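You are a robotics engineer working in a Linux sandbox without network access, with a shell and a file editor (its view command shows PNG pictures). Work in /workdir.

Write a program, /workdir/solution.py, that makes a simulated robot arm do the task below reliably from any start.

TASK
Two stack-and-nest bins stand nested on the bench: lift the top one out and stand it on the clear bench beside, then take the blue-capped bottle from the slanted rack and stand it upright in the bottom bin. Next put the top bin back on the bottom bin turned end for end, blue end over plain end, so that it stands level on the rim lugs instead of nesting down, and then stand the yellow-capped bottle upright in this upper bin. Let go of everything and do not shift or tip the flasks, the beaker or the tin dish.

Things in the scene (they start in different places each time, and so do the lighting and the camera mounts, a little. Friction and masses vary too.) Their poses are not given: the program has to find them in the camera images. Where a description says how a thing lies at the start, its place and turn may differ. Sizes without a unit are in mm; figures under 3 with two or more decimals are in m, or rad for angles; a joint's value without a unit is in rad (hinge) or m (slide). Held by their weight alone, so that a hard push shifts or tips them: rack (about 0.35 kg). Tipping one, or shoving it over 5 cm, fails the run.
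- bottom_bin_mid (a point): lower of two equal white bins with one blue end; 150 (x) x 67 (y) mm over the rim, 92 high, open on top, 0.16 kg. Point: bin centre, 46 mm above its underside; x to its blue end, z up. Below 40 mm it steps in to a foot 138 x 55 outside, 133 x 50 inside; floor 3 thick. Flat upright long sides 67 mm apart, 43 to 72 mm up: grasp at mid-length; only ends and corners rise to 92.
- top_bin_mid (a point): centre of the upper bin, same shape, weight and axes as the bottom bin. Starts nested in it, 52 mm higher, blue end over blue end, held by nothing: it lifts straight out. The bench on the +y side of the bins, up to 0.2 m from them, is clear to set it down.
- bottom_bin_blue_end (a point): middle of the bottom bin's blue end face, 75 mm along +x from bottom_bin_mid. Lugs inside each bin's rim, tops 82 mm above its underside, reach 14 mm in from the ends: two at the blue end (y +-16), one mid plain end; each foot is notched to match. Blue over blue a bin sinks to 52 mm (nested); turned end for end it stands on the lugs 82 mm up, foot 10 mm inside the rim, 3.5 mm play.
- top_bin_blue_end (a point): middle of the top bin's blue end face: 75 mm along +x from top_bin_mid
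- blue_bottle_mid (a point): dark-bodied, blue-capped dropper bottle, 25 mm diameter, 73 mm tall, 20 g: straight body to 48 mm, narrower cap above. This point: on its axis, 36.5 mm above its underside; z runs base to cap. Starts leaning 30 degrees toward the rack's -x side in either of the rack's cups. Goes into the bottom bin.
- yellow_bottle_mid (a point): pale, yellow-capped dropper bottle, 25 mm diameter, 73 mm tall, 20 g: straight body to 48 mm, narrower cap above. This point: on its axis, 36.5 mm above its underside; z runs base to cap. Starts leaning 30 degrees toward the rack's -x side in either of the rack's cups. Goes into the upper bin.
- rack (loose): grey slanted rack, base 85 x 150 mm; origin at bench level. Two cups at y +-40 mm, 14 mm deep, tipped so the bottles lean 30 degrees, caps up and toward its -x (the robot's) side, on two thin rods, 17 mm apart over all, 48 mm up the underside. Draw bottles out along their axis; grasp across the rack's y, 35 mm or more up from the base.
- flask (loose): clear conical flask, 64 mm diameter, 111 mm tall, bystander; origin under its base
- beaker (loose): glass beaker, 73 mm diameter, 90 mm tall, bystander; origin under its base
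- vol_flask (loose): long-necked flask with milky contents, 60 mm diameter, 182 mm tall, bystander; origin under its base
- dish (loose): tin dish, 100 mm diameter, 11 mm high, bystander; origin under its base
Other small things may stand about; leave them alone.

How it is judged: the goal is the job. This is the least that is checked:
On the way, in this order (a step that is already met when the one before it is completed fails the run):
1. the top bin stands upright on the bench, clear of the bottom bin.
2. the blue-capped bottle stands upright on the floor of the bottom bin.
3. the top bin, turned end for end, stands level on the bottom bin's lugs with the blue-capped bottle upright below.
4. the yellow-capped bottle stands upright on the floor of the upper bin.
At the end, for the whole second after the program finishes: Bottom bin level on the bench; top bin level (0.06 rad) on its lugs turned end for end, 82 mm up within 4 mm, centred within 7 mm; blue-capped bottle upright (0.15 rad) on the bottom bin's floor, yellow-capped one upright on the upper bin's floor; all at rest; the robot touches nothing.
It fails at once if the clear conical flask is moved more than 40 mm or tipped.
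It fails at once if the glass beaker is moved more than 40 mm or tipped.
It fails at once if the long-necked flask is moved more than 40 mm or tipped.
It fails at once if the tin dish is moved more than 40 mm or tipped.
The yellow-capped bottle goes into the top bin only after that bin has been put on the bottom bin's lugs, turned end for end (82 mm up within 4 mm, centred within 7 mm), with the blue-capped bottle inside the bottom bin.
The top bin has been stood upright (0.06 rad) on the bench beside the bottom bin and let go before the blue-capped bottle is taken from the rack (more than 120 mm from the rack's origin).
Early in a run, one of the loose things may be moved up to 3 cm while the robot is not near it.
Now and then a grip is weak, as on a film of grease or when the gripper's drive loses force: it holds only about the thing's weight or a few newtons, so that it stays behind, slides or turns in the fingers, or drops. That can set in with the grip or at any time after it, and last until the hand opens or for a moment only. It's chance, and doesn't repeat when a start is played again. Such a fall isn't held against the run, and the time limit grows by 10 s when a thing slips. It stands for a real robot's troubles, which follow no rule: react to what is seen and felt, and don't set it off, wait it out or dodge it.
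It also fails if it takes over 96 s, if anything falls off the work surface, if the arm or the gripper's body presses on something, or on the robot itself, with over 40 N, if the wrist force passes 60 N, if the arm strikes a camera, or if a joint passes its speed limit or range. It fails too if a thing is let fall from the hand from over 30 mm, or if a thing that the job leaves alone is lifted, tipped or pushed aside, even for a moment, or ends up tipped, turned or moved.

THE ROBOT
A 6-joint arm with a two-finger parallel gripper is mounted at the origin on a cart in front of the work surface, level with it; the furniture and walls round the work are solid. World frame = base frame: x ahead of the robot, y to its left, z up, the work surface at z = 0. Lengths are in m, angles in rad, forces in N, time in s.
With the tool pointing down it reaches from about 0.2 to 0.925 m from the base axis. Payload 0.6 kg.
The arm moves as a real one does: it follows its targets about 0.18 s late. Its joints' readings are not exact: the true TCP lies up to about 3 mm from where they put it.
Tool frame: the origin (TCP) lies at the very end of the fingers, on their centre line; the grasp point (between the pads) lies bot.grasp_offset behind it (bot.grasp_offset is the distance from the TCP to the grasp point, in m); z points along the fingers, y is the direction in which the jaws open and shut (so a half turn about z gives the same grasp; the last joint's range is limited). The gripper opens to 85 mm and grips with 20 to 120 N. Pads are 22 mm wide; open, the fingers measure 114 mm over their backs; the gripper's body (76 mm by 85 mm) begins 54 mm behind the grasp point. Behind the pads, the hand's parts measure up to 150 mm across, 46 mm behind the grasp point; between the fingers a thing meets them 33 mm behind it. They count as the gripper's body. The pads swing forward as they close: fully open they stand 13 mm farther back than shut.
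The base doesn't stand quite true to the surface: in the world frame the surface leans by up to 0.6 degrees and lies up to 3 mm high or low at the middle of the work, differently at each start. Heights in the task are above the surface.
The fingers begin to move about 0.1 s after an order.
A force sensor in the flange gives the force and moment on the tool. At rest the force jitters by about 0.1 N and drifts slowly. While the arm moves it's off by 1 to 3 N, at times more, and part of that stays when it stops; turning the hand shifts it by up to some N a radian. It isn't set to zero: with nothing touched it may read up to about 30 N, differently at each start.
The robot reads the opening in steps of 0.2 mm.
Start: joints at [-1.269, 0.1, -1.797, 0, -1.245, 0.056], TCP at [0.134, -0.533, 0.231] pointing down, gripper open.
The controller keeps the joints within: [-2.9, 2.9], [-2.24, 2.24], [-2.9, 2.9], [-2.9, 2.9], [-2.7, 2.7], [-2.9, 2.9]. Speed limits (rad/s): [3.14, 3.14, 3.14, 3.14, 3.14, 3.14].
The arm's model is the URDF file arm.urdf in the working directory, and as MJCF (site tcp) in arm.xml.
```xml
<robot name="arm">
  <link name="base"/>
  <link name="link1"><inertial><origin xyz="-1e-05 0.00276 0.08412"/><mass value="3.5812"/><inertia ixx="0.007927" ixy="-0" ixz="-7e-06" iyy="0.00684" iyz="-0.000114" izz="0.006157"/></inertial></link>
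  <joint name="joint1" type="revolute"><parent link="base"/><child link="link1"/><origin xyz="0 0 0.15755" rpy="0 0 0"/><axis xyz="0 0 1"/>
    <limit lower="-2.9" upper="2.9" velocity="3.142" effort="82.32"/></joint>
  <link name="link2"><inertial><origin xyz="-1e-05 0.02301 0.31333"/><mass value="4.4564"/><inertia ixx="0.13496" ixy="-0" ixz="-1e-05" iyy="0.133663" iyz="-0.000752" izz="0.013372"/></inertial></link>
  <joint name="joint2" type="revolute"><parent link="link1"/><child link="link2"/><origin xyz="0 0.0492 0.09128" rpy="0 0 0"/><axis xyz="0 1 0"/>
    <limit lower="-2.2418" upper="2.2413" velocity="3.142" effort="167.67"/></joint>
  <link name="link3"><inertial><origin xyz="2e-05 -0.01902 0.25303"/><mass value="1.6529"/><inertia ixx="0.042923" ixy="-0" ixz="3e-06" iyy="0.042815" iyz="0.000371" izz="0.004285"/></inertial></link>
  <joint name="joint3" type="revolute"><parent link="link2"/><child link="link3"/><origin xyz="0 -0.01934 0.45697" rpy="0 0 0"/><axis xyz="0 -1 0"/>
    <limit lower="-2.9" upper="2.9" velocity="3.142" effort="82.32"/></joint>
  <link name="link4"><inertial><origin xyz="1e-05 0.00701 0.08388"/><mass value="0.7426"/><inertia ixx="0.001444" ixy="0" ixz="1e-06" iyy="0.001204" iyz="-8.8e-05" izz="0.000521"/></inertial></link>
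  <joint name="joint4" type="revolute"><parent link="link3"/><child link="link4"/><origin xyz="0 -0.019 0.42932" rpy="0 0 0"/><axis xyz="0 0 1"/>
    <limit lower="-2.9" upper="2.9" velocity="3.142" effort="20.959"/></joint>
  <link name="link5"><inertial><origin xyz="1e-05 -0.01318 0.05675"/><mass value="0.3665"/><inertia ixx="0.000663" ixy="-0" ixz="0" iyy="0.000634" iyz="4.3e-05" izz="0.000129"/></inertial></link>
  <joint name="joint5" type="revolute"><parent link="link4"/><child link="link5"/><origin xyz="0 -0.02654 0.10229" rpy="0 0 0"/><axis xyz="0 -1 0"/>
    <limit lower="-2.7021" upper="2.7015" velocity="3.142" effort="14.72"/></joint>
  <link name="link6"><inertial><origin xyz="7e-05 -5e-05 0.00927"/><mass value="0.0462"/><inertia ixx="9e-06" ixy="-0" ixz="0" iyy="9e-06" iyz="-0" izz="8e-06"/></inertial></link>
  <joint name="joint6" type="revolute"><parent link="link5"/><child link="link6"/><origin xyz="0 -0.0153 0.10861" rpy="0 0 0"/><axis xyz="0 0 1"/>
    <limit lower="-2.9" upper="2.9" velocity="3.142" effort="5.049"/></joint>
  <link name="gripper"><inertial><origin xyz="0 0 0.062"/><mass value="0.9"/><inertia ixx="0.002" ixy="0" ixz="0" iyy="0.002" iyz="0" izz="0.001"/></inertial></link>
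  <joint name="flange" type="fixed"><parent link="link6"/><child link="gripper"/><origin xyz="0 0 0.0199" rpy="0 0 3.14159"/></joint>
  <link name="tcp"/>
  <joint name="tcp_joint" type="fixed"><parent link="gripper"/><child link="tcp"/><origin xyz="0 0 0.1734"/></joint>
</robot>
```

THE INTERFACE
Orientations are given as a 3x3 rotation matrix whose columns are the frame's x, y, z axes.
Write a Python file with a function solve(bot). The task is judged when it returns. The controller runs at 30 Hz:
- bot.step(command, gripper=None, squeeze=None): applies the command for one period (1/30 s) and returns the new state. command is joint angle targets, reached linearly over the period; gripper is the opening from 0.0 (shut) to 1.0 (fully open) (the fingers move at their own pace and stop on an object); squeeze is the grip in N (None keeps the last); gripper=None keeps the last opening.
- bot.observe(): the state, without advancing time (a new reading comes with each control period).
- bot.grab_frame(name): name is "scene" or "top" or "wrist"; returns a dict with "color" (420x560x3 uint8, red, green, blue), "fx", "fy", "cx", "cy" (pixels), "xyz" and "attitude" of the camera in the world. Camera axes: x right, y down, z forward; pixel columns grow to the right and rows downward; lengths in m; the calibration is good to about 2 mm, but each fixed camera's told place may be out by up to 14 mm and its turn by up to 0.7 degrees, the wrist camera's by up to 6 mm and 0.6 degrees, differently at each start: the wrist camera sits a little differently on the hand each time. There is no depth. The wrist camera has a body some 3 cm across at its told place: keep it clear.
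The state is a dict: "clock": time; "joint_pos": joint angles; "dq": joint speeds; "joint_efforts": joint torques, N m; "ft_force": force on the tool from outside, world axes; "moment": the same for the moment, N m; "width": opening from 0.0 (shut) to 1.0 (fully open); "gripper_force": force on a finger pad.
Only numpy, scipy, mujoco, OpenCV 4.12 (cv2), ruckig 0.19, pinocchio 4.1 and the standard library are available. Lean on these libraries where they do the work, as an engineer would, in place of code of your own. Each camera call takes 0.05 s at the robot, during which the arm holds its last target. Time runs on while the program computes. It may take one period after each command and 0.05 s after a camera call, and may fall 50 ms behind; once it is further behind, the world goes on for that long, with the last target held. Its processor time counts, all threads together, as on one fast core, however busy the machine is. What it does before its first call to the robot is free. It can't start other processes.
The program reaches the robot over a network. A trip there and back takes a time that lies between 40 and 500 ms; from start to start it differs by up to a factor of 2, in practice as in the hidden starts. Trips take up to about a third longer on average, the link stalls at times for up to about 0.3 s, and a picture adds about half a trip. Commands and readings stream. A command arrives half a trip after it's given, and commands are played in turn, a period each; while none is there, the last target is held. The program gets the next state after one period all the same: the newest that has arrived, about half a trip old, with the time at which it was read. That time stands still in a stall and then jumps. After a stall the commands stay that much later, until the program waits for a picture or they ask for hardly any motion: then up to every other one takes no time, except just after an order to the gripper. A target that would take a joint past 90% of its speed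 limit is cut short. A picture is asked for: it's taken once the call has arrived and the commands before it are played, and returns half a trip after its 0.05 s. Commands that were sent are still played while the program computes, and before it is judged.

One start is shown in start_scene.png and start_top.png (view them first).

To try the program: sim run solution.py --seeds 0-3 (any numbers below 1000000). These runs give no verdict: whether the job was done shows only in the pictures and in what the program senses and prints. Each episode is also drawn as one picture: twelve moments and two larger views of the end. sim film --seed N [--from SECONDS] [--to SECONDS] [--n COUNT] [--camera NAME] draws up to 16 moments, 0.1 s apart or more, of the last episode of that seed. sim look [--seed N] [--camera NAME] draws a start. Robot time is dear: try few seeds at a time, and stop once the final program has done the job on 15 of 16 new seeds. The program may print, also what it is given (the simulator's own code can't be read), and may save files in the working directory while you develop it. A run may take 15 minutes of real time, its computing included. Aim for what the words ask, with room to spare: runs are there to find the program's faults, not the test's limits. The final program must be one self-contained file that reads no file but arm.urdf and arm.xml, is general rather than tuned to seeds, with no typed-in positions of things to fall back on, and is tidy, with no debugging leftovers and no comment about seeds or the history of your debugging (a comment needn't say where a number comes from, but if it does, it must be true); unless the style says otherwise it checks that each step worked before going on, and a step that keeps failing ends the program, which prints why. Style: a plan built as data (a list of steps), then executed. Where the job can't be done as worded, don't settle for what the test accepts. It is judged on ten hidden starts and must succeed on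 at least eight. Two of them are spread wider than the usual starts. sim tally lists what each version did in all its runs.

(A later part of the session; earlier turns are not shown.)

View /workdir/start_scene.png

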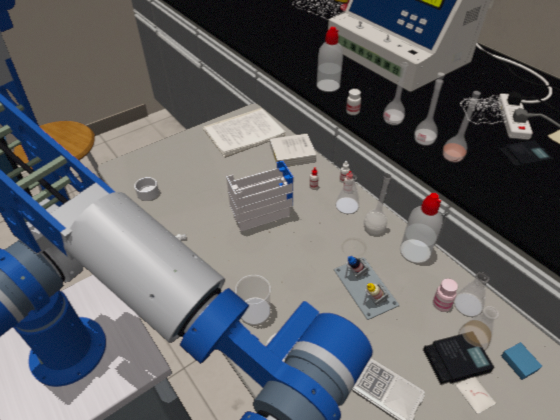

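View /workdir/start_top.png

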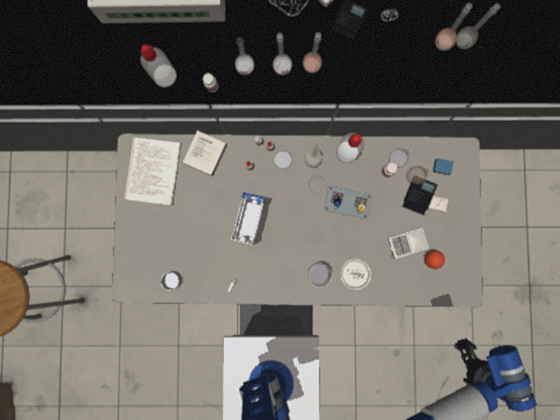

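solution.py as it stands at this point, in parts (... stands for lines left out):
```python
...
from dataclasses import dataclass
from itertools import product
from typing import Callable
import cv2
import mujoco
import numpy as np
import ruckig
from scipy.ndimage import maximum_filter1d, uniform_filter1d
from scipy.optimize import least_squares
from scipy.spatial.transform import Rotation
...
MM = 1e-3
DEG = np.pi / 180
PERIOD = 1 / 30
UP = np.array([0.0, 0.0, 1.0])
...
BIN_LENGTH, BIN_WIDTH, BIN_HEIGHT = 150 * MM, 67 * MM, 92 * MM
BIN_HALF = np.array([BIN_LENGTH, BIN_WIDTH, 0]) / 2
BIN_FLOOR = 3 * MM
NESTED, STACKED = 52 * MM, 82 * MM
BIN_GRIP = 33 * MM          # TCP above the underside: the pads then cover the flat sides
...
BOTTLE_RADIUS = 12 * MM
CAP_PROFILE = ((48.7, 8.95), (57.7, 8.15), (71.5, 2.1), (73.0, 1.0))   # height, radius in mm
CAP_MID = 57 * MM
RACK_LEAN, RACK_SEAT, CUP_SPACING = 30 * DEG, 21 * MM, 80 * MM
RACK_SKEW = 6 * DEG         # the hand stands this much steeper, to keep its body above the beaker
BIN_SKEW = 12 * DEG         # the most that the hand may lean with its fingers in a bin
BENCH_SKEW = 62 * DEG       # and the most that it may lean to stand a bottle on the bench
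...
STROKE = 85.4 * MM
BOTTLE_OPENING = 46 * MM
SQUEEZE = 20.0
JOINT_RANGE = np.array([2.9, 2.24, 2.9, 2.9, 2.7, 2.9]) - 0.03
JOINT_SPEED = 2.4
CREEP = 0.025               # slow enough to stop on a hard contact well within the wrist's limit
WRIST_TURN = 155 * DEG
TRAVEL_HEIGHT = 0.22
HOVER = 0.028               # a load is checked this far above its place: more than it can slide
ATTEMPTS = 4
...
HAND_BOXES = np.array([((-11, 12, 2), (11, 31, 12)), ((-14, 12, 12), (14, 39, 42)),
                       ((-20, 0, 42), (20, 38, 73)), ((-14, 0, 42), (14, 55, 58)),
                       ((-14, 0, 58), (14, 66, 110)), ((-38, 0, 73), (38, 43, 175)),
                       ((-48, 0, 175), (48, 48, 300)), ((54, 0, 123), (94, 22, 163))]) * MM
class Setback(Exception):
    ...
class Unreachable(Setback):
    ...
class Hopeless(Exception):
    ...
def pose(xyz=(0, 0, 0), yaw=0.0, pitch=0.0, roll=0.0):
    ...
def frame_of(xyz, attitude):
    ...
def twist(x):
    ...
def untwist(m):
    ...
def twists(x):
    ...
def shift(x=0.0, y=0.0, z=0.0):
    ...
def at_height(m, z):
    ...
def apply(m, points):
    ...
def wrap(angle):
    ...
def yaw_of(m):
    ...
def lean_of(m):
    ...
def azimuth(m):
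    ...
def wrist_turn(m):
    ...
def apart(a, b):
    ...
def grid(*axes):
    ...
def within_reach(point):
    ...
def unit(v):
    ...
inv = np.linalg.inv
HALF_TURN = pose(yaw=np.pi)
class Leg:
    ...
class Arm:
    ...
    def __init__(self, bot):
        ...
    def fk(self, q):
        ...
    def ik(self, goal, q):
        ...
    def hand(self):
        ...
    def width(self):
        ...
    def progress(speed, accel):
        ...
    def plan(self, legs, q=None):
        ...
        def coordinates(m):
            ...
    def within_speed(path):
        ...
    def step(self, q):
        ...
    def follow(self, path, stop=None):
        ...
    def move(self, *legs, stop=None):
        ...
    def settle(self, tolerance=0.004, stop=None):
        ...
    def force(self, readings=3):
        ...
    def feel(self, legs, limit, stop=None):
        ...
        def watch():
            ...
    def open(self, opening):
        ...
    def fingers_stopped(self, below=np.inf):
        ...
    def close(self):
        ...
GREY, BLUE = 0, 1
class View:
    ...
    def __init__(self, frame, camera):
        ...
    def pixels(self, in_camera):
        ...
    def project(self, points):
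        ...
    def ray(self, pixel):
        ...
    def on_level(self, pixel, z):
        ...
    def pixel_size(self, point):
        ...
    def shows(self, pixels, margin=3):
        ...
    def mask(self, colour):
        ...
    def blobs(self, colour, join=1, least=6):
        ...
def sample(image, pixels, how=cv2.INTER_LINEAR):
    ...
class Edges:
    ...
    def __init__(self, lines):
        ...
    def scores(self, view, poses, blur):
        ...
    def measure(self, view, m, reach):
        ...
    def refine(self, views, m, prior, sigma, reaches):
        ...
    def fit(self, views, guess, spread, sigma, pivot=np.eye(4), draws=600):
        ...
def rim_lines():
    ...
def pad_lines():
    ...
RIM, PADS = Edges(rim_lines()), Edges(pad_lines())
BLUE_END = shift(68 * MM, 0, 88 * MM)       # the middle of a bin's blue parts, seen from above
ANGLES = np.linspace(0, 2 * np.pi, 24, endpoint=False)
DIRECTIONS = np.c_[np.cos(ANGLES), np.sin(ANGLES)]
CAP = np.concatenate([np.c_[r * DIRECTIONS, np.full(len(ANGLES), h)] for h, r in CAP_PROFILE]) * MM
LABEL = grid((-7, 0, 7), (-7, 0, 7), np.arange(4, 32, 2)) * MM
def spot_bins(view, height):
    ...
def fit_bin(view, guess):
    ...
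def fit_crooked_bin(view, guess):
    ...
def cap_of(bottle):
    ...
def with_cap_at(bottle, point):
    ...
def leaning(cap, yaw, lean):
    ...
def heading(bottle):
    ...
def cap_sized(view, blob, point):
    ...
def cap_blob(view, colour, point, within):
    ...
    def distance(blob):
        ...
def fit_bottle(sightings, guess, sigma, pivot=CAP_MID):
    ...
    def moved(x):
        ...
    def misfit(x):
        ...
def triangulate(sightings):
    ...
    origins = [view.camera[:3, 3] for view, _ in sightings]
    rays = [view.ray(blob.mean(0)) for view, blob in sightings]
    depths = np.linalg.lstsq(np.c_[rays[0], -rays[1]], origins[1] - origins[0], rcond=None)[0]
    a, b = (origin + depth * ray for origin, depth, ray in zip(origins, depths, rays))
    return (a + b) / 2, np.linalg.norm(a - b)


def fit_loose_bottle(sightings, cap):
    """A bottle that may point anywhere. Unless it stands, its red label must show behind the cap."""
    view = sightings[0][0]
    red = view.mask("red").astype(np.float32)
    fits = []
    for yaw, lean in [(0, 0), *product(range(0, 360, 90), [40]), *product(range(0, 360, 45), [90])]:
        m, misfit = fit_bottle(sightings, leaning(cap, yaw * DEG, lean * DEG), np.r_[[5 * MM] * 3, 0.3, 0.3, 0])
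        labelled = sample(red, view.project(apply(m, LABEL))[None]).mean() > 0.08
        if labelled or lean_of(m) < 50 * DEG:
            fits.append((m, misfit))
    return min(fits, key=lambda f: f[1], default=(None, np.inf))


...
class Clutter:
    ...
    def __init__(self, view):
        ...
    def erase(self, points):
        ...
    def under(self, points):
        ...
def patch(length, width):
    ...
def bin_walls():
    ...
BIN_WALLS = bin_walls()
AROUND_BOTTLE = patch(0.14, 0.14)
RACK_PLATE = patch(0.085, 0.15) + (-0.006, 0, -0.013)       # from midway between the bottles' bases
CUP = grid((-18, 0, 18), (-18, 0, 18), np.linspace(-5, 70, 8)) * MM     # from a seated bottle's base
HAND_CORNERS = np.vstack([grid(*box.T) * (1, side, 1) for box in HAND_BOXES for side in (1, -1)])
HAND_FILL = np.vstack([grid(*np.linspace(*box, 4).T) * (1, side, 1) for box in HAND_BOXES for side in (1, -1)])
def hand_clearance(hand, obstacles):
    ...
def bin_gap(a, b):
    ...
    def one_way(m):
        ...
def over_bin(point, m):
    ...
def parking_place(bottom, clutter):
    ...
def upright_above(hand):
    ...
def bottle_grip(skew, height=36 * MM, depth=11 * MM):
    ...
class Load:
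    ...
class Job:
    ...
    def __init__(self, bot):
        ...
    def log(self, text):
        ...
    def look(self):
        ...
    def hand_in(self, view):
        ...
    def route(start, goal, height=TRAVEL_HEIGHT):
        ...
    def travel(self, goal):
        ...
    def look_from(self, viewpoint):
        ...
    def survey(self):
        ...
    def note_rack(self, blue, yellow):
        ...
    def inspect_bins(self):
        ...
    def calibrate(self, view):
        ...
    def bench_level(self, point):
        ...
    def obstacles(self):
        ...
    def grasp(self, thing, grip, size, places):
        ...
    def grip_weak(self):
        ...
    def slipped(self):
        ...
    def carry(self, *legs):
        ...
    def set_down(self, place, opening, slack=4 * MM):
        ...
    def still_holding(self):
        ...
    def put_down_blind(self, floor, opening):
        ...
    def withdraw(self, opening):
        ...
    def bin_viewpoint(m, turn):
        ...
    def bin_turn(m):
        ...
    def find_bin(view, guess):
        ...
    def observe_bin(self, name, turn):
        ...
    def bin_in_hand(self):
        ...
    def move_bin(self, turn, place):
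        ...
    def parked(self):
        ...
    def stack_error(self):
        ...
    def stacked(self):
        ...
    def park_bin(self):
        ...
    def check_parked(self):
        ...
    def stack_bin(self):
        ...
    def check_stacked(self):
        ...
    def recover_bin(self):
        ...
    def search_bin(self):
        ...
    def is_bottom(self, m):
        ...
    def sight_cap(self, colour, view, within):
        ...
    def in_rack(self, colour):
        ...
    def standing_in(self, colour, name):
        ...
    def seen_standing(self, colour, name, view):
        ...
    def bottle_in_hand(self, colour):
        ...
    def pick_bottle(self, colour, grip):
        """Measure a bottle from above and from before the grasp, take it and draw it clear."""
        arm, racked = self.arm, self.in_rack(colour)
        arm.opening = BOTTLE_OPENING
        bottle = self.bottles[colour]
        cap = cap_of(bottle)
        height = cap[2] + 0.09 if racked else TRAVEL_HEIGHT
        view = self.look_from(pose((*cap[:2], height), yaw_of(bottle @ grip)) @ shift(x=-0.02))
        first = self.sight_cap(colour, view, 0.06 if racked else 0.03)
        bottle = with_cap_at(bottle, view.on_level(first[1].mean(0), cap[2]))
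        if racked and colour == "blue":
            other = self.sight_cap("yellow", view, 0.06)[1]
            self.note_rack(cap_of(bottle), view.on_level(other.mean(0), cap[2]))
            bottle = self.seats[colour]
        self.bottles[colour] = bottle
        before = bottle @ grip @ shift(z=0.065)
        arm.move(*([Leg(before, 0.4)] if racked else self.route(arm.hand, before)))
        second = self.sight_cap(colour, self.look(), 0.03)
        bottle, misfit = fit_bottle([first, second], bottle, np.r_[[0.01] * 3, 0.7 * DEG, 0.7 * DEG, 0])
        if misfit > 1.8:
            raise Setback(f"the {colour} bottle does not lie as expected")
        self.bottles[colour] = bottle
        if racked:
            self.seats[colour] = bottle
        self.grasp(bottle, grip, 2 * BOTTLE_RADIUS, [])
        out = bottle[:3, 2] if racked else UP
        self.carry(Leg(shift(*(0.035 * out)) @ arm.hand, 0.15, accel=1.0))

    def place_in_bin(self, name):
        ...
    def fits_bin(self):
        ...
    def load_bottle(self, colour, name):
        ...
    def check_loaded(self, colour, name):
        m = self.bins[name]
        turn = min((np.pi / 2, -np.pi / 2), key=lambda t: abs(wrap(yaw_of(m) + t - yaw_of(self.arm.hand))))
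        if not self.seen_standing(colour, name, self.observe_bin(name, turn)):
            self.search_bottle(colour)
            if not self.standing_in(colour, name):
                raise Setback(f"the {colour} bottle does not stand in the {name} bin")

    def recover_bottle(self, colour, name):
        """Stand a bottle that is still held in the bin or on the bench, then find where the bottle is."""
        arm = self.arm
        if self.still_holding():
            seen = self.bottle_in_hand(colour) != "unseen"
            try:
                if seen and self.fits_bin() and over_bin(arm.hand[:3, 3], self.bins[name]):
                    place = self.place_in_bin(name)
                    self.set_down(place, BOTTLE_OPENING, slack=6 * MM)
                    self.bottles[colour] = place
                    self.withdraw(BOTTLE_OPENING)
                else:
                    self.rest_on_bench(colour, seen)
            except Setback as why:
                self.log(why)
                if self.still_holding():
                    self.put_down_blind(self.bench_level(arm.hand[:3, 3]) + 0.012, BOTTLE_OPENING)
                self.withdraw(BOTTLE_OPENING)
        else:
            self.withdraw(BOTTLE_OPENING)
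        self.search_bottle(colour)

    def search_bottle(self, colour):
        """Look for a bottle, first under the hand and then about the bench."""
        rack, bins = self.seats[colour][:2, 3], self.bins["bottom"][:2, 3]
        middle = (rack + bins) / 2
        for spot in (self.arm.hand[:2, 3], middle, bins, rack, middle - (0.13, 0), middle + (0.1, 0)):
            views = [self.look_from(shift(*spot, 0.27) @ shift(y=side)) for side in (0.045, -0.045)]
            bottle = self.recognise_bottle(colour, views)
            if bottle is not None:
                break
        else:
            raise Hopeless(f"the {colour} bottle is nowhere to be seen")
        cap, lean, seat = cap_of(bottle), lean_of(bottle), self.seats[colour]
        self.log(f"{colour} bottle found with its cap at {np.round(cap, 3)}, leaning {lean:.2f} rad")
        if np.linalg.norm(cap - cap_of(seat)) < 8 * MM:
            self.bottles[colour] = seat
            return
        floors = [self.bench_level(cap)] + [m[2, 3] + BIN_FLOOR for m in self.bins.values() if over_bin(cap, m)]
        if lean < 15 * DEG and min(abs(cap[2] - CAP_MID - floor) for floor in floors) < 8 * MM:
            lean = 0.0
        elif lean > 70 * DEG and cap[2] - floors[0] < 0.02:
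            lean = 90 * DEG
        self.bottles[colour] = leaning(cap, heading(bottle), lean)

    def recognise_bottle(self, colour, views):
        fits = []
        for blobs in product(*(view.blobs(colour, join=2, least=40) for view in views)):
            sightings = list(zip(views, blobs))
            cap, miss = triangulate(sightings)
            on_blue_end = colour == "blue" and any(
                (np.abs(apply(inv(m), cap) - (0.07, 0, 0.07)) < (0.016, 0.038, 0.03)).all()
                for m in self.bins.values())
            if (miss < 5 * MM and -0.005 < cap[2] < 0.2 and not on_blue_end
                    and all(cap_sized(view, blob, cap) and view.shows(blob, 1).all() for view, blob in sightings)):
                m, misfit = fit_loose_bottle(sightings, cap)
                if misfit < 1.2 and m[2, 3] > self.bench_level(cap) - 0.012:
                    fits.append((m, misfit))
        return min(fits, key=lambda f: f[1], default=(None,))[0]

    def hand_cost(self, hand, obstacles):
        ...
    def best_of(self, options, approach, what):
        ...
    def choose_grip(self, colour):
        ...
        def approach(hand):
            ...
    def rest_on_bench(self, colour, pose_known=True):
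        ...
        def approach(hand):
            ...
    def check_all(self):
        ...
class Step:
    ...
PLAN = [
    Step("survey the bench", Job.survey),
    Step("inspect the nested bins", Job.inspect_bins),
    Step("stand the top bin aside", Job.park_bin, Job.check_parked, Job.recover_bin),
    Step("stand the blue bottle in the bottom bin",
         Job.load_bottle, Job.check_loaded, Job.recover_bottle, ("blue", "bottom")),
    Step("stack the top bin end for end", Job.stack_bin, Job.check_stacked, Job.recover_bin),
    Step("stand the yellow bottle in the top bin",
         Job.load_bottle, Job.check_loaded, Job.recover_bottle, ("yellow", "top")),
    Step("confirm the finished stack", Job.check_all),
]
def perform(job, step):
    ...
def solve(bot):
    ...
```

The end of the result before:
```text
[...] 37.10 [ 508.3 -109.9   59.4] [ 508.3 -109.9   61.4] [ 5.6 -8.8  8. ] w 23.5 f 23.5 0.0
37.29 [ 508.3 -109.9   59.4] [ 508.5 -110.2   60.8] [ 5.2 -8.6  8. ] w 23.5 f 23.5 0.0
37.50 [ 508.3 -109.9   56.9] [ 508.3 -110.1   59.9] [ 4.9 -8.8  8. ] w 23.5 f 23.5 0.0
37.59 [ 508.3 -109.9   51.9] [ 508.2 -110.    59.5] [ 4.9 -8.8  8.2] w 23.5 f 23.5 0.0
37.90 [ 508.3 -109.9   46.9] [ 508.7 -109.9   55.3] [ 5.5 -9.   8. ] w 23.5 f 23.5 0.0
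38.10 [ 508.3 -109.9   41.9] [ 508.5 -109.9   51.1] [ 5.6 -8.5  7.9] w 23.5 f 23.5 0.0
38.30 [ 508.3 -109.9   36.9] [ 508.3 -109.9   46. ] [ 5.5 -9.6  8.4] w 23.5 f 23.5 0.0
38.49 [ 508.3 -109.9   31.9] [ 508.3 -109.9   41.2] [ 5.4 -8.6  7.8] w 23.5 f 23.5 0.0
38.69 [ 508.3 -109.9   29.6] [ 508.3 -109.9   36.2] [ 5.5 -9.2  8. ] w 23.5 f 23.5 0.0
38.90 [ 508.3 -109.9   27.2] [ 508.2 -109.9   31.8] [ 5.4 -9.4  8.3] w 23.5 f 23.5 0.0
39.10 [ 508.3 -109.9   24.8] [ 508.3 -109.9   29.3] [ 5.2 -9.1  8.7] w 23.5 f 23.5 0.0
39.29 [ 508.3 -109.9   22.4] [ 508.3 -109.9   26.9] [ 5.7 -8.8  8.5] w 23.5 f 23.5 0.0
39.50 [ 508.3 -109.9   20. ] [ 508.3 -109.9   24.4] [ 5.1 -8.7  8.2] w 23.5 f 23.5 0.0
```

```bash
cd /workdir; python3 - <<'E'
s=open('solution.py').read()
def rep(a,b):
    global s
    assert s.count(a)==1,(s.count(a),a)
    s=s.replace(a,b)
a=s.index("    def recover_bottle("); b=s.index("    def search_bottle(")
s=s[:a]+'''    def recover_bottle(self, colour, name):
        """Put down a bottle that is still held; if it is not, find where it has gone."""
        if self.still_holding():
            try:
                if self.unload_bottle(colour, name):
                    return
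            except Setback as why:
                self.log(why)
                if self.still_holding():
                    self.put_down_blind(self.bench_level(self.arm.hand[:3, 3]) + 0.012, BOTTLE_OPENING)
        self.withdraw(BOTTLE_OPENING)
        self.search_bottle(colour)

    def unload_bottle(self, colour, name):
        """Put the held bottle in the bin, cup or bench spot that is nearest; whether its pose is known."""
        arm, seat = self.arm, self.seats[colour]
        seen = self.bottle_in_hand(colour) != "unseen"
        from_seat = inv(seat) @ arm.hand @ self.load.held
        if seen and self.fits_bin() and over_bin(arm.hand[:3, 3], self.bins[name]):
            self.bottles[colour] = self.place_in_bin(name)
            self.set_down(self.bottles[colour], BOTTLE_OPENING, slack=6 * MM)
        elif seen and np.linalg.norm(from_seat[:3, 3]) < 0.045 and lean_of(from_seat) < 12 * DEG:
            goal = seat @ inv(self.load.held)
            aligned = seat @ shift(z=max(from_seat[2, 3], 0)) @ inv(self.load.held)
            arm.feel([Leg(aligned, 0.05, accel=0.8), Leg(goal, CREEP)], 3.0, self.slipped)
            self.bottles[colour], self.load = seat, None
            seen = np.linalg.norm((arm.hand - goal)[:3, 3]) < 0.01
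        else:
            self.rest_on_bench(colour, seen)
            return seen
        self.withdraw(BOTTLE_OPENING)
        return seen

'''+s[b:]
rep('''        if np.linalg.norm(cap - cap_of(seat)) < 8 * MM:
            self.bottles[colour] = seat
            return
''','''        off_seat = cap - cap_of(seat)
        if abs(off_seat[2]) < 7 * MM and np.hypot(*off_seat[:2]) < 0.09 and bottle[:3, 2] @ seat[:3, 2] > 0.96:
            self.bottles[colour] = self.seats[colour] = with_cap_at(seat, cap)
            return
''')
rep('''        elif lean > 70 * DEG and cap[2] - floors[0] < 0.02:''','''        elif lean > 60 * DEG and cap[2] - floors[0] < 0.028:''')
rep("m, misfit = fit_loose_bottle(sightings, cap)","m, misfit = fit_loose_bottle(sightings, cap, lying=cap[2] < self.bench_level(cap) + 0.02)")
rep('''def fit_loose_bottle(sightings, cap):''','''def fit_loose_bottle(sightings, cap, lying):''')
rep('''    fits = []
    for yaw, lean in [(0, 0), *product(range(0, 360, 90), [40]), *product(range(0, 360, 45), [90])]:
        m, misfit = fit_bottle(sightings, leaning(cap, yaw * DEG, lean * DEG), np.r_[[5 * MM] * 3, 0.3, 0.3, 0])
''','''    starts = [*product(range(0, 360, 45), [90])] + ([] if lying else [(0, 0), *product(range(0, 360, 90), [40])])
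    sigma, fits = np.r_[[5 * MM] * 3, 0.3, 0 if lying else 0.3, 0], []
    for yaw, lean in starts:
        m, misfit = fit_bottle(sightings, leaning(cap, yaw * DEG, lean * DEG), sigma)
''')
rep('''            other = self.sight_cap("yellow", view, 0.06)[1]
            self.note_rack(cap_of(bottle), view.on_level(other.mean(0), cap[2]))
''','''            other = view.on_level(self.sight_cap("yellow", view, 0.06)[1].mean(0), cap[2])
            if abs(np.linalg.norm(other - cap_of(bottle)) - CUP_SPACING) > 0.01:
                raise Setback("the bottles do not sit side by side in the rack")
            self.note_rack(cap_of(bottle), other)
''')
open('solution.py','w').write(s)
E
sed -n '1,70p;735,1400p' solution.py
```

```text
"""Unnest two bins, stand a bottle in each and stack them end for end.

The overhead camera gives rough places. The wrist camera, calibrated on the fingers, gives
exact ones by fitting the bins' rims and the caps' outlines. Things are set down by feel.
The job is the list PLAN at the end of the file: each step has an action, a check, and a
recovery that is run before the action is tried again.
"""
from dataclasses import dataclass
from itertools import product
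from typing import Callable

import cv2
import mujoco
import numpy as np
import ruckig
from scipy.ndimage import maximum_filter1d, uniform_filter1d
from scipy.optimize import least_squares
from scipy.spatial.transform import Rotation

cv2.setNumThreads(1)

MM = 1e-3
DEG = np.pi / 180
PERIOD = 1 / 30
UP = np.array([0.0, 0.0, 1.0])

# Bins: origin in the middle of the underside, x to the blue end.
BIN_LENGTH, BIN_WIDTH, BIN_HEIGHT = 150 * MM, 67 * MM, 92 * MM
BIN_HALF = np.array([BIN_LENGTH, BIN_WIDTH, 0]) / 2
BIN_FLOOR = 3 * MM
NESTED, STACKED = 52 * MM, 82 * MM
BIN_GRIP = 33 * MM          # TCP above the underside: the pads then cover the flat sides

# Bottles: origin in the middle of the base, z to the cap.
BOTTLE_RADIUS = 12 * MM
CAP_PROFILE = ((48.7, 8.95), (57.7, 8.15), (71.5, 2.1), (73.0, 1.0))   # height, radius in mm
CAP_MID = 57 * MM
RACK_LEAN, RACK_SEAT, CUP_SPACING = 30 * DEG, 21 * MM, 80 * MM
RACK_SKEW = 6 * DEG         # the hand stands this much steeper, to keep its body above the beaker
BIN_SKEW = 12 * DEG         # the most that the hand may lean with its fingers in a bin
BENCH_SKEW = 62 * DEG       # and the most that it may lean to stand a bottle on the bench

# Arm and gripper.
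STROKE = 85.4 * MM
BOTTLE_OPENING = 46 * MM
SQUEEZE = 20.0
JOINT_RANGE = np.array([2.9, 2.24, 2.9, 2.9, 2.7, 2.9]) - 0.03
JOINT_SPEED = 2.4
CREEP = 0.025               # slow enough to stop on a hard contact well within the wrist's limit
WRIST_TURN = 155 * DEG
TRAVEL_HEIGHT = 0.22
HOVER = 0.028               # a load is checked this far above its place: more than it can slide
ATTEMPTS = 4

# The hand with BOTTLE_OPENING as boxes, mirrored in y: low and high corners in mm.
HAND_BOXES = np.array([((-11, 12, 2), (11, 31, 12)), ((-14, 12, 12), (14, 39, 42)),
                       ((-20, 0, 42), (20, 38, 73)), ((-14, 0, 42), (14, 55, 58)),
                       ((-14, 0, 58), (14, 66, 110)), ((-38, 0, 73), (38, 43, 175)),
                       ((-48, 0, 175), (48, 48, 300)), ((54, 0, 123), (94, 22, 163))]) * MM


class Setback(Exception):
    """A step went wrong in a way that another attempt may put right."""


class Unreachable(Setback):
    """The arm cannot follow a path."""


class Hopeless(Exception):
    def hand_in(self, view):
        return view.camera @ inv(self.mount)

    @staticmethod
    def route(start, goal, height=TRAVEL_HEIGHT):
        """Up, across at a safe height, and down."""
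        height = max(height, goal[2, 3])
        return [Leg(at_height(start, max(height, start[2, 3])), blend=0.03),
                Leg(at_height(goal, height), blend=0.05), Leg(goal)]

    def travel(self, goal):
        self.arm.move(*self.route(self.arm.hand, goal))

    def look_from(self, viewpoint):
        self.travel(viewpoint)
        return self.look()

    # ---- finding the scene

    def survey(self):
        frame = self.bot.grab_frame("top")
        view = View(frame, frame_of(frame["xyz"], frame["attitude"]))
        bins = spot_bins(view, NESTED)
        if not bins:
            raise Setback("no bins in the overhead picture")
        self.bins["top"], self.clutter = bins[0], Clutter(view)
        self.clutter.erase(np.vstack([apply(shift(z=z) @ bins[0], BIN_WALLS) for z in (0, -NESTED)]))
        height = RACK_SEAT + CAP_MID * np.cos(RACK_LEAN)
        blue, yellow = ([view.on_level(b.mean(0), height) for b in view.blobs(colour) if len(b) < 70]
                        for colour in ("blue", "yellow"))
        pairs = [(abs(np.linalg.norm(b - y) - CUP_SPACING), b, y) for b, y in product(blue, yellow)
                 if within_reach(b)]
        error, *caps = min(pairs, key=lambda p: p[0], default=(np.inf,))
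        if error > 0.015:
            raise Setback("no pair of bottles in the overhead picture")
        self.note_rack(*caps)

    def note_rack(self, blue, yellow):
        across = blue - yellow
        yaw = np.arctan2(-across[0], across[1])
        if np.cos(yaw - np.arctan2(blue[1], blue[0])) < 0:
            yaw += np.pi
        self.seats = {"blue": leaning(blue, yaw, RACK_LEAN), "yellow": leaning(yellow, yaw, RACK_LEAN)}
        self.bottles = dict(self.seats)

    def inspect_bins(self):
        rough = self.bins["top"]
        view = self.look_from(self.bin_viewpoint(rough, 0.0) @ shift(z=0.025))
        self.calibrate(view)
        top, agree = self.find_bin(view, rough)
        if agree > 0.7:
            self.bins["top"] = top
        else:
            self.observe_bin("top", 0.0)
        self.clutter.offset = self.bins["top"][:3, 3] - rough[:3, 3]
        self.bins["bottom"] = shift(z=-NESTED) @ self.bins["top"]

    def calibrate(self, view):
        """Find where the wrist camera really sits, from the open fingers in its pictures."""
        hand, view.camera = self.hand_in(view), self.told_mount
        error, agree = PADS.fit([view, self.first_view], np.eye(4), np.r_[[8 * MM] * 3, 0, 0, 0],
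                                np.r_[[5 * MM] * 3, [0.3 * DEG] * 3], draws=1200)
        if agree < 0.6:
            raise Setback("the fingers were not recognised in the wrist pictures")
        self.mount = inv(error) @ self.told_mount
        view.camera = hand @ self.mount

    def bench_level(self, point):
        """The bench's height, interpolated between the bottom bin and the rack."""
        near, far = self.bins["bottom"][:3, 3], self.seats["blue"][:3, 3] - RACK_SEAT * UP
        line = (far - near)[:2]
        return near[2] + (far[2] - near[2]) * np.clip((point - near)[:2] @ line / (line @ line), 0, 1)

    def obstacles(self):
        blue, yellow = self.seats.values()
        rack = pose((blue[:3, 3] + yellow[:3, 3]) / 2, yaw_of(blue))
        return np.vstack([apply(rack, RACK_PLATE), apply(blue, CUP), apply(yellow, CUP),
                          *(apply(m, BIN_WALLS) for m in self.bins.values())])

    # ---- holding things

    def grasp(self, thing, grip, size, places):
        """Come down the fingers' axis to `grip` on a thing, and close."""
        arm, goal = self.arm, thing @ grip
        if arm.feel([Leg(goal @ shift(z=0.05), 0.3, blend=3 * MM), Leg(goal, CREEP if self.wary else 0.12)], 9.0):
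            short = (inv(goal) @ arm.hand)[2, 3]
            arm.move(Leg(arm.hand @ shift(z=1.5 * MM), 0.05))
            if short > 5 * MM:
                raise Setback("the fingers met something on the way in")
        width = arm.close()
        if abs(width - size) > 3 * MM:
            raise Setback(f"the fingers closed to {width / MM:.0f} mm, not {size / MM:.0f} mm")
        if self.grip_weak():
            raise Setback("the grip is weak")
        self.load = Load(inv(arm.fk(arm.state["joint_pos"])) @ thing, width, places)

    def grip_weak(self):
        return self.arm.state["gripper_force"] < SQUEEZE / 2

    def slipped(self):
        return abs(self.arm.width - self.load.width) > 3 * MM

    def carry(self, *legs):
        if not self.arm.move(*legs, stop=self.slipped):
            raise Setback("it slipped from the fingers")

    def set_down(self, place, opening, slack=4 * MM):
        """Lower the load until it is felt to stand at `place`, and let go."""
        arm, goal = self.arm, place @ inv(self.load.held)
        for _ in range(2):
            level = at_height(goal, max(arm.hand[2, 3], goal[2, 3] + slack))
            arm.feel([Leg(level, 0.05, accel=0.8),
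                      Leg(shift(z=slack) @ goal, CREEP, blend=0.3 * MM),
                      Leg(shift(z=-slack) @ goal, 0.012)], 4.5, self.slipped)
            if self.slipped():
                raise Setback("it slipped from the fingers")
            gap = arm.hand[2, 3] - goal[2, 3]
            if gap < slack + 2 * MM:
                self.load = None
                arm.open(opening)
                return
            self.carry(Leg(shift(z=4 * MM) @ arm.hand, 0.05))
            arm.settle()
        self.load.places = self.load.places[:1]
        raise Setback(f"it met something {gap / MM:.0f} mm above its place")

    def still_holding(self):
        if self.load is None or not 2 * MM < self.arm.fingers_stopped() < self.load.width + 3 * MM:
            self.load = None
            return False
        self.load.width = self.arm.width
        return True

    def put_down_blind(self, floor, opening):
        """Lower a load of unknown pose until it touches or the fingers are at `floor`, and let go."""
        self.arm.settle()
        self.arm.feel([Leg(at_height(self.arm.hand, floor), CREEP)], 4.5, self.slipped)
        self.load = None
        self.arm.open(opening)

    def withdraw(self, opening):
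        """Open the empty hand and draw it back along the fingers."""
        if self.arm.width < 2 * MM:
            self.arm.move(Leg(self.arm.hand @ shift(z=0.04), 0.2))
        self.arm.open(opening)
        if self.arm.hand[2, 3] < TRAVEL_HEIGHT:
            self.arm.move(Leg(self.arm.hand @ shift(z=0.055), 0.25))

    # ---- bins

    @staticmethod
    def bin_viewpoint(m, turn):
        rim = apply(m, (0, 0, BIN_HEIGHT))
        return pose(rim + 0.1 * UP, yaw_of(m) + turn) @ shift(x=-0.005)

    @staticmethod
    def bin_turn(m):
        """Of the two grasps across a bin, the one that turns the wrist less."""
        return 0.0 if abs(wrist_turn(m)) < np.pi / 2 else np.pi

    @staticmethod
    def find_bin(view, guess):
        best = fit_bin(view, guess)
        if best[1] < 0.75:
            near = [m for m in spot_bins(view, guess[2, 3]) if apart(m, guess) < 0.07]
            best = max([best] + [fit_bin(view, m) for m in near], key=lambda f: f[1])
        return best

    def observe_bin(self, name, turn):
        """Measure a bin from above, from a second place too if the first picture is poor."""
        guess, results = self.bins[name], []
        for offset in (shift(), shift(-0.01, 0.025, 0.06)):
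            view = self.look_from(self.bin_viewpoint(guess, turn) @ offset)
            results.append((*self.find_bin(view, guess), view))
            if results[-1][1] > 0.68:
                break
        m, agree, view = max(results, key=lambda r: r[1])
        if agree < 0.55:
            raise Setback(f"the {name} bin is not where it should be")
        self.bins[name] = m
        return view

    def bin_in_hand(self):
        """Update the held bin's pose; how it has shifted is "kept", "moved" or "unseen"."""
        view = self.look()
        hand, pivot = self.hand_in(view), shift(z=0.057)
        expected = hand @ self.load.held
        sigma = np.r_[0.03, 0.5 * MM, 0.03, 0.3 * DEG, 0.3, 0.3 * DEG]
        m, agree = RIM.fit([view], expected, np.r_[3 * MM, 0, 4 * MM, 0, 2 * DEG, 0], sigma, pivot, 240)
        if agree < 0.7:
            wide = RIM.fit([view], expected @ shift(z=-0.012), np.r_[0.012, 0, 0.016, 0, 20 * DEG, 0],
                           sigma, pivot, 2400)
            if wide[1] > agree + 0.08:
                m, agree = wide
        if agree < 0.4:
            return "unseen"
        change = untwist(inv(expected @ pivot) @ m @ pivot)
        if np.linalg.norm(change[:3]) < 4 * MM and np.linalg.norm(change[3:]) < 2.5 * DEG:
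            return "kept"
        self.load.held = inv(hand) @ m
        return "moved"

    def move_bin(self, turn, place):
        """Take the top bin over the bottom one's rim to `place`, checking it in the hand at both ends."""
        arm, top = self.arm, self.bins["top"]
        arm.opening = STROKE
        grip = pose((0, 0, BIN_GRIP), turn)
        arm.move(Leg(top @ shift(z=0.06) @ grip, 0.4))
        arm.settle(0.012)
        self.grasp(top, grip, BIN_WIDTH, [top, place])

        goal = place @ inv(self.load.held)
        clear = max(self.bins["bottom"][2, 3] + BIN_HEIGHT + 0.018, top[2, 3] + 0.025) + BIN_GRIP
        rise = (clear - arm.hand[2, 3]) / top[2, 2]
        self.carry(Leg(arm.hand @ shift(z=rise), 0.2, accel=1.0))
        if self.bin_in_hand() != "kept" or self.grip_weak():
            raise Setback("the bin slid in the fingers")
        above = at_height(goal, clear)
        legs = [Leg(above, 0.4, accel=1.2)]
        if abs(wrist_turn(above) - wrist_turn(arm.hand)) > np.pi / 2:
            legs.insert(0, Leg(pose(above[:3, 3], yaw_of(arm.hand)), 0.4, blend=0.05, accel=1.2))
        self.carry(*legs, Leg(at_height(goal, min(clear, goal[2, 3] + HOVER)), 0.25, accel=1.2))
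        if self.bin_in_hand() == "unseen":
            raise Setback("the bin is not seen in the fingers")
        self.set_down(place, STROKE)
        self.bins["top"] = place

    def parked(self):
        top, bottom = self.bins["top"], self.bins["bottom"]
        return (lean_of(top) < 0.05 and abs(top[2, 3] - bottom[2, 3]) < 8 * MM
                and bin_gap(top, bottom) > 0.025 and abs(wrist_turn(top @ HALF_TURN)) < WRIST_TURN)

    def stack_error(self):
        return untwist(inv(self.bins["bottom"] @ shift(z=STACKED) @ HALF_TURN) @ self.bins["top"])

    def stacked(self):
        error = self.stack_error()
        return (np.hypot(*error[:2]) < 6.5 * MM and abs(error[2]) < 3.5 * MM
                and np.hypot(*error[3:5]) < 0.05 and abs(error[5]) < 0.08)

    def park_bin(self):
        if not self.parked():
            place = parking_place(self.bins["bottom"], self.clutter)
            self.move_bin(self.bin_turn(self.bins["top"]), place)

    def check_parked(self):
        top = self.bins["top"]
        self.observe_bin("top", min((0.0, np.pi), key=lambda t: abs(wrap(yaw_of(top) + t - yaw_of(self.arm.hand)))))
        self.observe_bin("bottom", self.bin_turn(self.bins["bottom"]))
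        if not self.parked():
            raise Setback("the top bin does not stand clear on the bench")

    def stack_bin(self):
        if self.stacked():
            return
        if not self.parked():
            self.park_bin()
            self.check_parked()
        self.arm.opening = STROKE
        view = self.observe_bin("bottom", self.bin_turn(self.bins["bottom"]))
        if not self.seen_standing("blue", "bottom", view):
            self.search_bottle("blue")
            if not self.standing_in("blue", "bottom"):
                raise Hopeless("the blue bottle no longer stands in the bottom bin")
        place = self.bins["bottom"] @ shift(z=STACKED) @ HALF_TURN
        turn = self.bin_turn(place)
        self.observe_bin("top", turn)
        self.move_bin(turn, place)

    def check_stacked(self):
        self.observe_bin("top", self.bin_turn(self.bins["top"]))
        error = self.stack_error()
        self.log(f"top bin {(STACKED + error[2]) / MM:.1f} mm up, {np.hypot(*error[:2]) / MM:.1f} mm "
< truncated lines 344-417 >
...lf.look()
        hand, pivot = self.hand_in(view), shift(z=0.036)
        expected = hand @ self.load.held
        blob = cap_blob(view, colour, cap_of(expected), 0.045)
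        if blob is None:
            return "unseen"
        starts = [expected @ pivot @ pose(pitch=turn * DEG) @ inv(pivot) for turn in (0, -20, 20, 45)]
        m, misfit = min((fit_bottle([(view, blob)], start, (5 * MM, 0, 0.015, 0, 0.3, 0), pivot[2, 3])
                         for start in starts), key=lambda f: f[1])
        if misfit > 1.8:
            return "unseen"
        change = untwist(inv(expected @ pivot) @ m @ pivot)
        if np.linalg.norm(change[:3]) < 5 * MM and abs(change[4]) < 5 * DEG:
            return "kept"
        self.load.held = inv(hand) @ m
        return "moved"

    def pick_bottle(self, colour, grip):
        """Measure a bottle from above and from before the grasp, take it and draw it clear."""
        arm, racked = self.arm, self.in_rack(colour)
        arm.opening = BOTTLE_OPENING
        bottle = self.bottles[colour]
        cap = cap_of(bottle)
        height = cap[2] + 0.09 if racked else TRAVEL_HEIGHT
        view = self.look_from(pose((*cap[:2], height), yaw_of(bottle @ grip)) @ shift(x=-0.02))
        first = self.sight_cap(colour, view, 0.06 if racked else 0.03)
        bottle = with_cap_at(bottle, view.on_level(first[1].mean(0), cap[2]))
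        if racked and colour == "blue":
            other = view.on_level(self.sight_cap("yellow", view, 0.06)[1].mean(0), cap[2])
            if abs(np.linalg.norm(other - cap_of(bottle)) - CUP_SPACING) > 0.01:
                raise Setback("the bottles do not sit side by side in the rack")
            self.note_rack(cap_of(bottle), other)
            bottle = self.seats[colour]
        self.bottles[colour] = bottle
        before = bottle @ grip @ shift(z=0.065)
        arm.move(*([Leg(before, 0.4)] if racked else self.route(arm.hand, before)))
        second = self.sight_cap(colour, self.look(), 0.03)
        bottle, misfit = fit_bottle([first, second], bottle, np.r_[[0.01] * 3, 0.7 * DEG, 0.7 * DEG, 0])
        if misfit > 1.8:
            raise Setback(f"the {colour} bottle does not lie as expected")
        self.bottles[colour] = bottle
        if racked:
            self.seats[colour] = bottle
        self.grasp(bottle, grip, 2 * BOTTLE_RADIUS, [])
        out = bottle[:3, 2] if racked else UP
        self.carry(Leg(shift(*(0.035 * out)) @ arm.hand, 0.15, accel=1.0))

    def place_in_bin(self, name):
        """Where the held bottle is to stand: jaws along the bin, and away from where the hand leans."""
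        lean = np.arcsin(inv(self.load.held)[0, 2])
        places = [self.bins[name] @ pose((0, 0, BIN_FLOOR), turn) @ shift(x=-0.024 * lean)
                  for turn in (np.pi / 2, -np.pi / 2)]
        return min(places, key=lambda m: abs(wrist_turn(m) - wrist_turn(self.arm.hand)))

    def fits_bin(self):
        return lean_of(self.load.held) < BIN_SKEW

    def load_bottle(self, colour, name):
        if self.standing_in(colour, name):
            return
        self.pick_bottle(colour, bottle_grip(RACK_SKEW) if self.in_rack(colour) else self.choose_grip(colour))
        for _ in range(2):
            if not self.fits_bin():
                self.rest_on_bench(colour)
                self.pick_bottle(colour, self.choose_grip(colour))
        if self.bottle_in_hand(colour) != "kept" or self.grip_weak() or not self.fits_bin():
            raise Setback("the bottle slid in the fingers")

        arm, place = self.arm, self.place_in_bin(name)
        goal = place @ inv(self.load.held)
        clear = max(0.125, self.bins[name][2, 3] + BIN_HEIGHT + 0.02) + goal[2, 3] - place[2, 3]
        self.carry(Leg(at_height(arm.hand, clear), 0.4, blend=0.03), Leg(at_height(goal, clear), 0.5, accel=1.2),
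                   Leg(shift(z=HOVER) @ goal, 0.25, accel=1.2))
        if self.bottle_in_hand(colour) == "unseen" or not self.fits_bin():
            raise Setback("the bottle turned in the fingers")
        self.set_down(place, BOTTLE_OPENING)
        self.bottles[colour] = place
        arm.move(Leg(arm.hand @ shift(z=0.055), 0.2))

    def check_loaded(self, colour, name):
        m = self.bins[name]
        turn = min((np.pi / 2, -np.pi / 2), key=lambda t: abs(wrap(yaw_of(m) + t - yaw_of(self.arm.hand))))
        if not self.seen_standing(colour, name, self.observe_bin(name, turn)):
            self.search_bottle(colour)
            if not self.standing_in(colour, name):
                raise Setback(f"the {colour} bottle does not stand in the {name} bin")

    def recover_bottle(self, colour, name):
        """Put down a bottle that is still held; if it is not, find where it has gone."""
        if self.still_holding():
            try:
                if self.unload_bottle(colour, name):
                    return
            except Setback as why:
                self.log(why)
                if self.still_holding():
                    self.put_down_blind(self.bench_level(self.arm.hand[:3, 3]) + 0.012, BOTTLE_OPENING)
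        self.withdraw(BOTTLE_OPENING)
        self.search_bottle(colour)

    def unload_bottle(self, colour, name):
        """Put the held bottle in the bin, cup or bench spot that is nearest; whether its pose is known."""
        arm, seat = self.arm, self.seats[colour]
        seen = self.bottle_in_hand(colour) != "unseen"
        from_seat = inv(seat) @ arm.hand @ self.load.held
        if seen and self.fits_bin() and over_bin(arm.hand[:3, 3], self.bins[name]):
            self.bottles[colour] = self.place_in_bin(name)
            self.set_down(self.bottles[colour], BOTTLE_OPENING, slack=6 * MM)
        elif seen and np.linalg.norm(from_seat[:3, 3]) < 0.045 and lean_of(from_seat) < 12 * DEG:
            goal = seat @ inv(self.load.held)
            aligned = seat @ shift(z=max(from_seat[2, 3], 0)) @ inv(self.load.held)
            arm.feel([Leg(aligned, 0.05, accel=0.8), Leg(goal, CREEP)], 3.0, self.slipped)
            self.bottles[colour], self.load = seat, None
            seen = np.linalg.norm((arm.hand - goal)[:3, 3]) < 0.01
        else:
            self.rest_on_bench(colour, seen)
            return seen
        self.withdraw(BOTTLE_OPENING)
        return seen

    def search_bottle(self, colour):
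        """Look for a bottle, first under the hand and then about the bench."""
        rack, bins = self.seats[colour][:2, 3], self.bins["bottom"][:2, 3]
        middle = (rack + bins) / 2
        for spot in (self.arm.hand[:2, 3], middle, bins, rack, middle - (0.13, 0), middle + (0.1, 0)):
            views = [self.look_from(shift(*spot, 0.27) @ shift(y=side)) for side in (0.045, -0.045)]
            bottle = self.recognise_bottle(colour, views)
            if bottle is not None:
                break
        else:
            raise Hopeless(f"the {colour} bottle is nowhere to be seen")
        cap, lean, seat = cap_of(bottle), lean_of(bottle), self.seats[colour]
        self.log(f"{colour} bottle found with its cap at {np.round(cap, 3)}, leaning {lean:.2f} rad")
        off_seat = cap - cap_of(seat)
        if abs(off_seat[2]) < 7 * MM and np.hypot(*off_seat[:2]) < 0.09 and bottle[:3, 2] @ seat[:3, 2] > 0.96:
            self.bottles[colour] = self.seats[colour] = with_cap_at(seat, cap)
            return
        floors = [self.bench_level(cap)] + [m[2, 3] + BIN_FLOOR for m in self.bins.values() if over_bin(cap, m)]
        if lean < 15 * DEG and min(abs(cap[2] - CAP_MID - floor) for floor in floors) < 8 * MM:
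            lean = 0.0
        elif lean > 60 * DEG and cap[2] - floors[0] < 0.028:
            lean = 90 * DEG
        self.bottles[colour] = leaning(cap, heading(bottle), lean)

    def recognise_bottle(self, colour, views):
        fits = []
        for blobs in product(*(view.blobs(colour, join=2, least=40) for view in views)):
            sightings = list(zip(views, blobs))
            cap, miss = triangulate(sightings)
            on_blue_end = colour == "blue" and any(
                (np.abs(apply(inv(m), cap) - (0.07, 0, 0.07)) < (0.016, 0.038, 0.03)).all()
                for m in self.bins.values())
            if (miss < 5 * MM and -0.005 < cap[2] < 0.2 and not on_blue_end
                    and all(cap_sized(view, blob, cap) and view.shows(blob, 1).all() for view, blob in sightings)):
                m, misfit = fit_loose_bottle(sightings, cap, lying=cap[2] < self.bench_level(cap) + 0.02)
                if misfit < 1.2 and m[2, 3] > self.bench_level(cap) - 0.012:
                    fits.append((m, misfit))
        return min(fits, key=lambda f: f[1], default=(None,))[0]

    def hand_cost(self, hand, obstacles):
        """How risky it is to bring the hand to a pose: infinite if it would hit something known."""
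        room = min(hand_clearance(hand @ shift(z=back), obstacles) for back in (0, 0.03, 0.065))
        if room < 2 * MM or apply(hand, HAND_CORNERS)[:, 2].min() < self.bench_level(hand[:3, 3]):
            return np.inf
        parts = apply(hand, HAND_FILL)
        low = parts[parts[:, 2] < 0.13]
        clutter = self.clutter.under(low) * len(low) / len(parts) if len(low) else 0.0
        return 10 * clutter + 30 * max(0.0, 0.015 - room) + 0.05 * abs(wrist_turn(hand))

    def best_of(self, options, approach, what):
        """Of (cost, hand, result) options, the cheapest that the arm can reach and come back from."""
        for cost, hand, result in sorted(options, key=lambda o: o[0]):
            if np.isinf(cost):
                break
            try:
                there = self.arm.plan(approach(hand) + [Leg(hand)])[-1]
                self.arm.plan(self.route(hand @ shift(z=0.055), upright_above(hand)), there)
            except Unreachable:
                continue
            return result
        raise Hopeless(f"there is no room to {what}")

    def choose_grip(self, colour):
        """A grasp with room for the hand, for a bottle that is not in the rack."""
        bottle, obstacles = self.bottles[colour], self.obstacles()
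        lean, options = lean_of(bottle), []
        skews = lean - np.arange(-30, 56, 5) * DEG
        if lean < 3 * DEG:
            choices = product(np.arange(0, 360, 15) * DEG, [0.0], (36 * MM, 43 * MM), [0.0])
        elif lean < 80 * DEG:
            choices = product((0.0, np.pi), skews[skews > -0.1], (36 * MM, 43 * MM), (0.0, -6 * MM, 6 * MM))
        else:
            choices = product((0.0, np.pi), skews, [28 * MM], [0.0])
        for turn, skew, height, aside in choices:
            point, tilt = apply(bottle, (0, 0, height)), lean - skew
            room = point[2] - self.bench_level(point) - 2 * MM - 11 * MM * np.sin(abs(tilt))
            depth = np.clip(room / np.cos(tilt), 2 * MM, min(11 * MM, 0.05 - height))
            hand = bottle @ bottle_grip(skew, height, depth) @ pose((aside, 0, 0), turn)
            extra_moves = int(abs(skew) > BIN_SKEW) + int(skew > BENCH_SKEW)
            awkward = 2 * extra_moves + 0.3 * abs(skew - lean / 2) + 10 * (height + abs(aside))
            options.append((self.hand_cost(hand, obstacles) + awkward, hand, (bottle @ pose(yaw=turn), hand)))

        def approach(hand):
            above = upright_above(hand)
            return self.route(self.arm.hand, above) + self.route(above, hand @ shift(z=0.065))

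        self.bottles[colour], hand = self.best_of(options, approach, f"grasp the {colour} bottle where it lies")
        return inv(self.bottles[colour]) @ hand

    def rest_on_bench(self, colour, pose_known=True):
        """Put the held bottle on free bench for a better grasp: upright if the hand can lean so far."""
        arm, obstacles = self.arm, self.obstacles()
        attitude = np.eye(4)
        if lean_of(self.load.held) > BENCH_SKEW:
            attitude = pose((0, 0, BOTTLE_RADIUS), pitch=np.copysign(np.pi / 2, self.load.held[0, 2]))
        spots = []
        for x, y in grid(np.arange(0.36, 0.63, 0.03), np.arange(-0.2, 0.36, 0.03)):
            spot = shift(x, y, self.bench_level(np.array([x, y, 0])))
            if np.linalg.norm(obstacles[:, :2] - (x, y), axis=1).min() > 0.05:
                spots.append((self.clutter.under(apply(spot, AROUND_BOTTLE)) + 0.15 * apart(spot, arm.hand), spot))
        options = []
        for cost, spot in sorted(spots, key=lambda s: s[0])[:8]:
            for yaw in np.arange(0, 360, 30) * DEG:
                place = spot @ pose(yaw=yaw) @ attitude
                hand = place @ inv(self.load.held)
                options.append((5 * cost + self.hand_cost(hand, obstacles), hand, place))
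        height = max(m[2, 3] for m in self.bins.values()) + BIN_HEIGHT + 0.07

        def approach(hand):
            return self.route(arm.hand, shift(z=0.035) @ hand, height)

        place = self.best_of(options, approach, f"put the {colour} bottle on the bench")
        self.carry(*approach(place @ inv(self.load.held)))
        if pose_known:
            arm.settle()
            self.set_down(place, BOTTLE_OPENING, slack=7 * MM)
        else:
            self.put_down_blind(self.bench_level(place[:3, 3]) + 0.012, BOTTLE_OPENING)
        self.bottles[colour] = leaning(cap_of(place), heading(place), lean_of(place))
        self.withdraw(BOTTLE_OPENING)

    def check_all(self):
        if not (self.stacked() and self.standing_in("blue", "bottom") and self.standing_in("yellow", "top")):
            raise Hopeless("the finished stack is not as it should be")


# -------------------------------------------------------------------- plan

@dataclass
class Step:
    name: str
    action: Callable
    check: Callable | None = None       # None where the action checks its own result
    recover: Callable | None = None
    args: tuple = ()


PLAN = [
    Step("survey the bench", Job.survey),
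    Step("inspect the nested bins", Job.inspect_bins),
    Step("stand the top bin aside", Job.park_bin, Job.check_parked, Job.recover_bin),
    Step("stand the blue bottle in the bottom bin",
         Job.load_bottle, Job.check_loaded, Job.recover_bottle, ("blue", "bottom")),
    Step("stack the top bin end for end", Job.stack_bin, Job.check_stacked, Job.recover_bin),
    Step("stand the yellow bottle in the top bin",
         Job.load_bottle, Job.check_loaded, Job.recover_bottle, ("yellow", "top")),
    Step("confirm the finished stack", Job.check_all),
]


def perform(job, step):
    for attempt in range(ATTEMPTS):
        job.wary = attempt > 0
        try:
            for part in (step.recover if attempt else None, step.action, step.check):
                if part:
                    part(job, *step.args)
            return
        except Setback as why:
            job.log(f"setback in '{step.name}': {why}")
    raise Hopeless(f"it failed {ATTEMPTS} times")


def solve(bot):
    job = Job(bot)
    for step in PLAN:
        try:
            perform(job, step)
        except Hopeless as why:
            job.log(f"giving up at '{step.name}': {why}")
            return
        job.log(f"done: {step.name}")
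```

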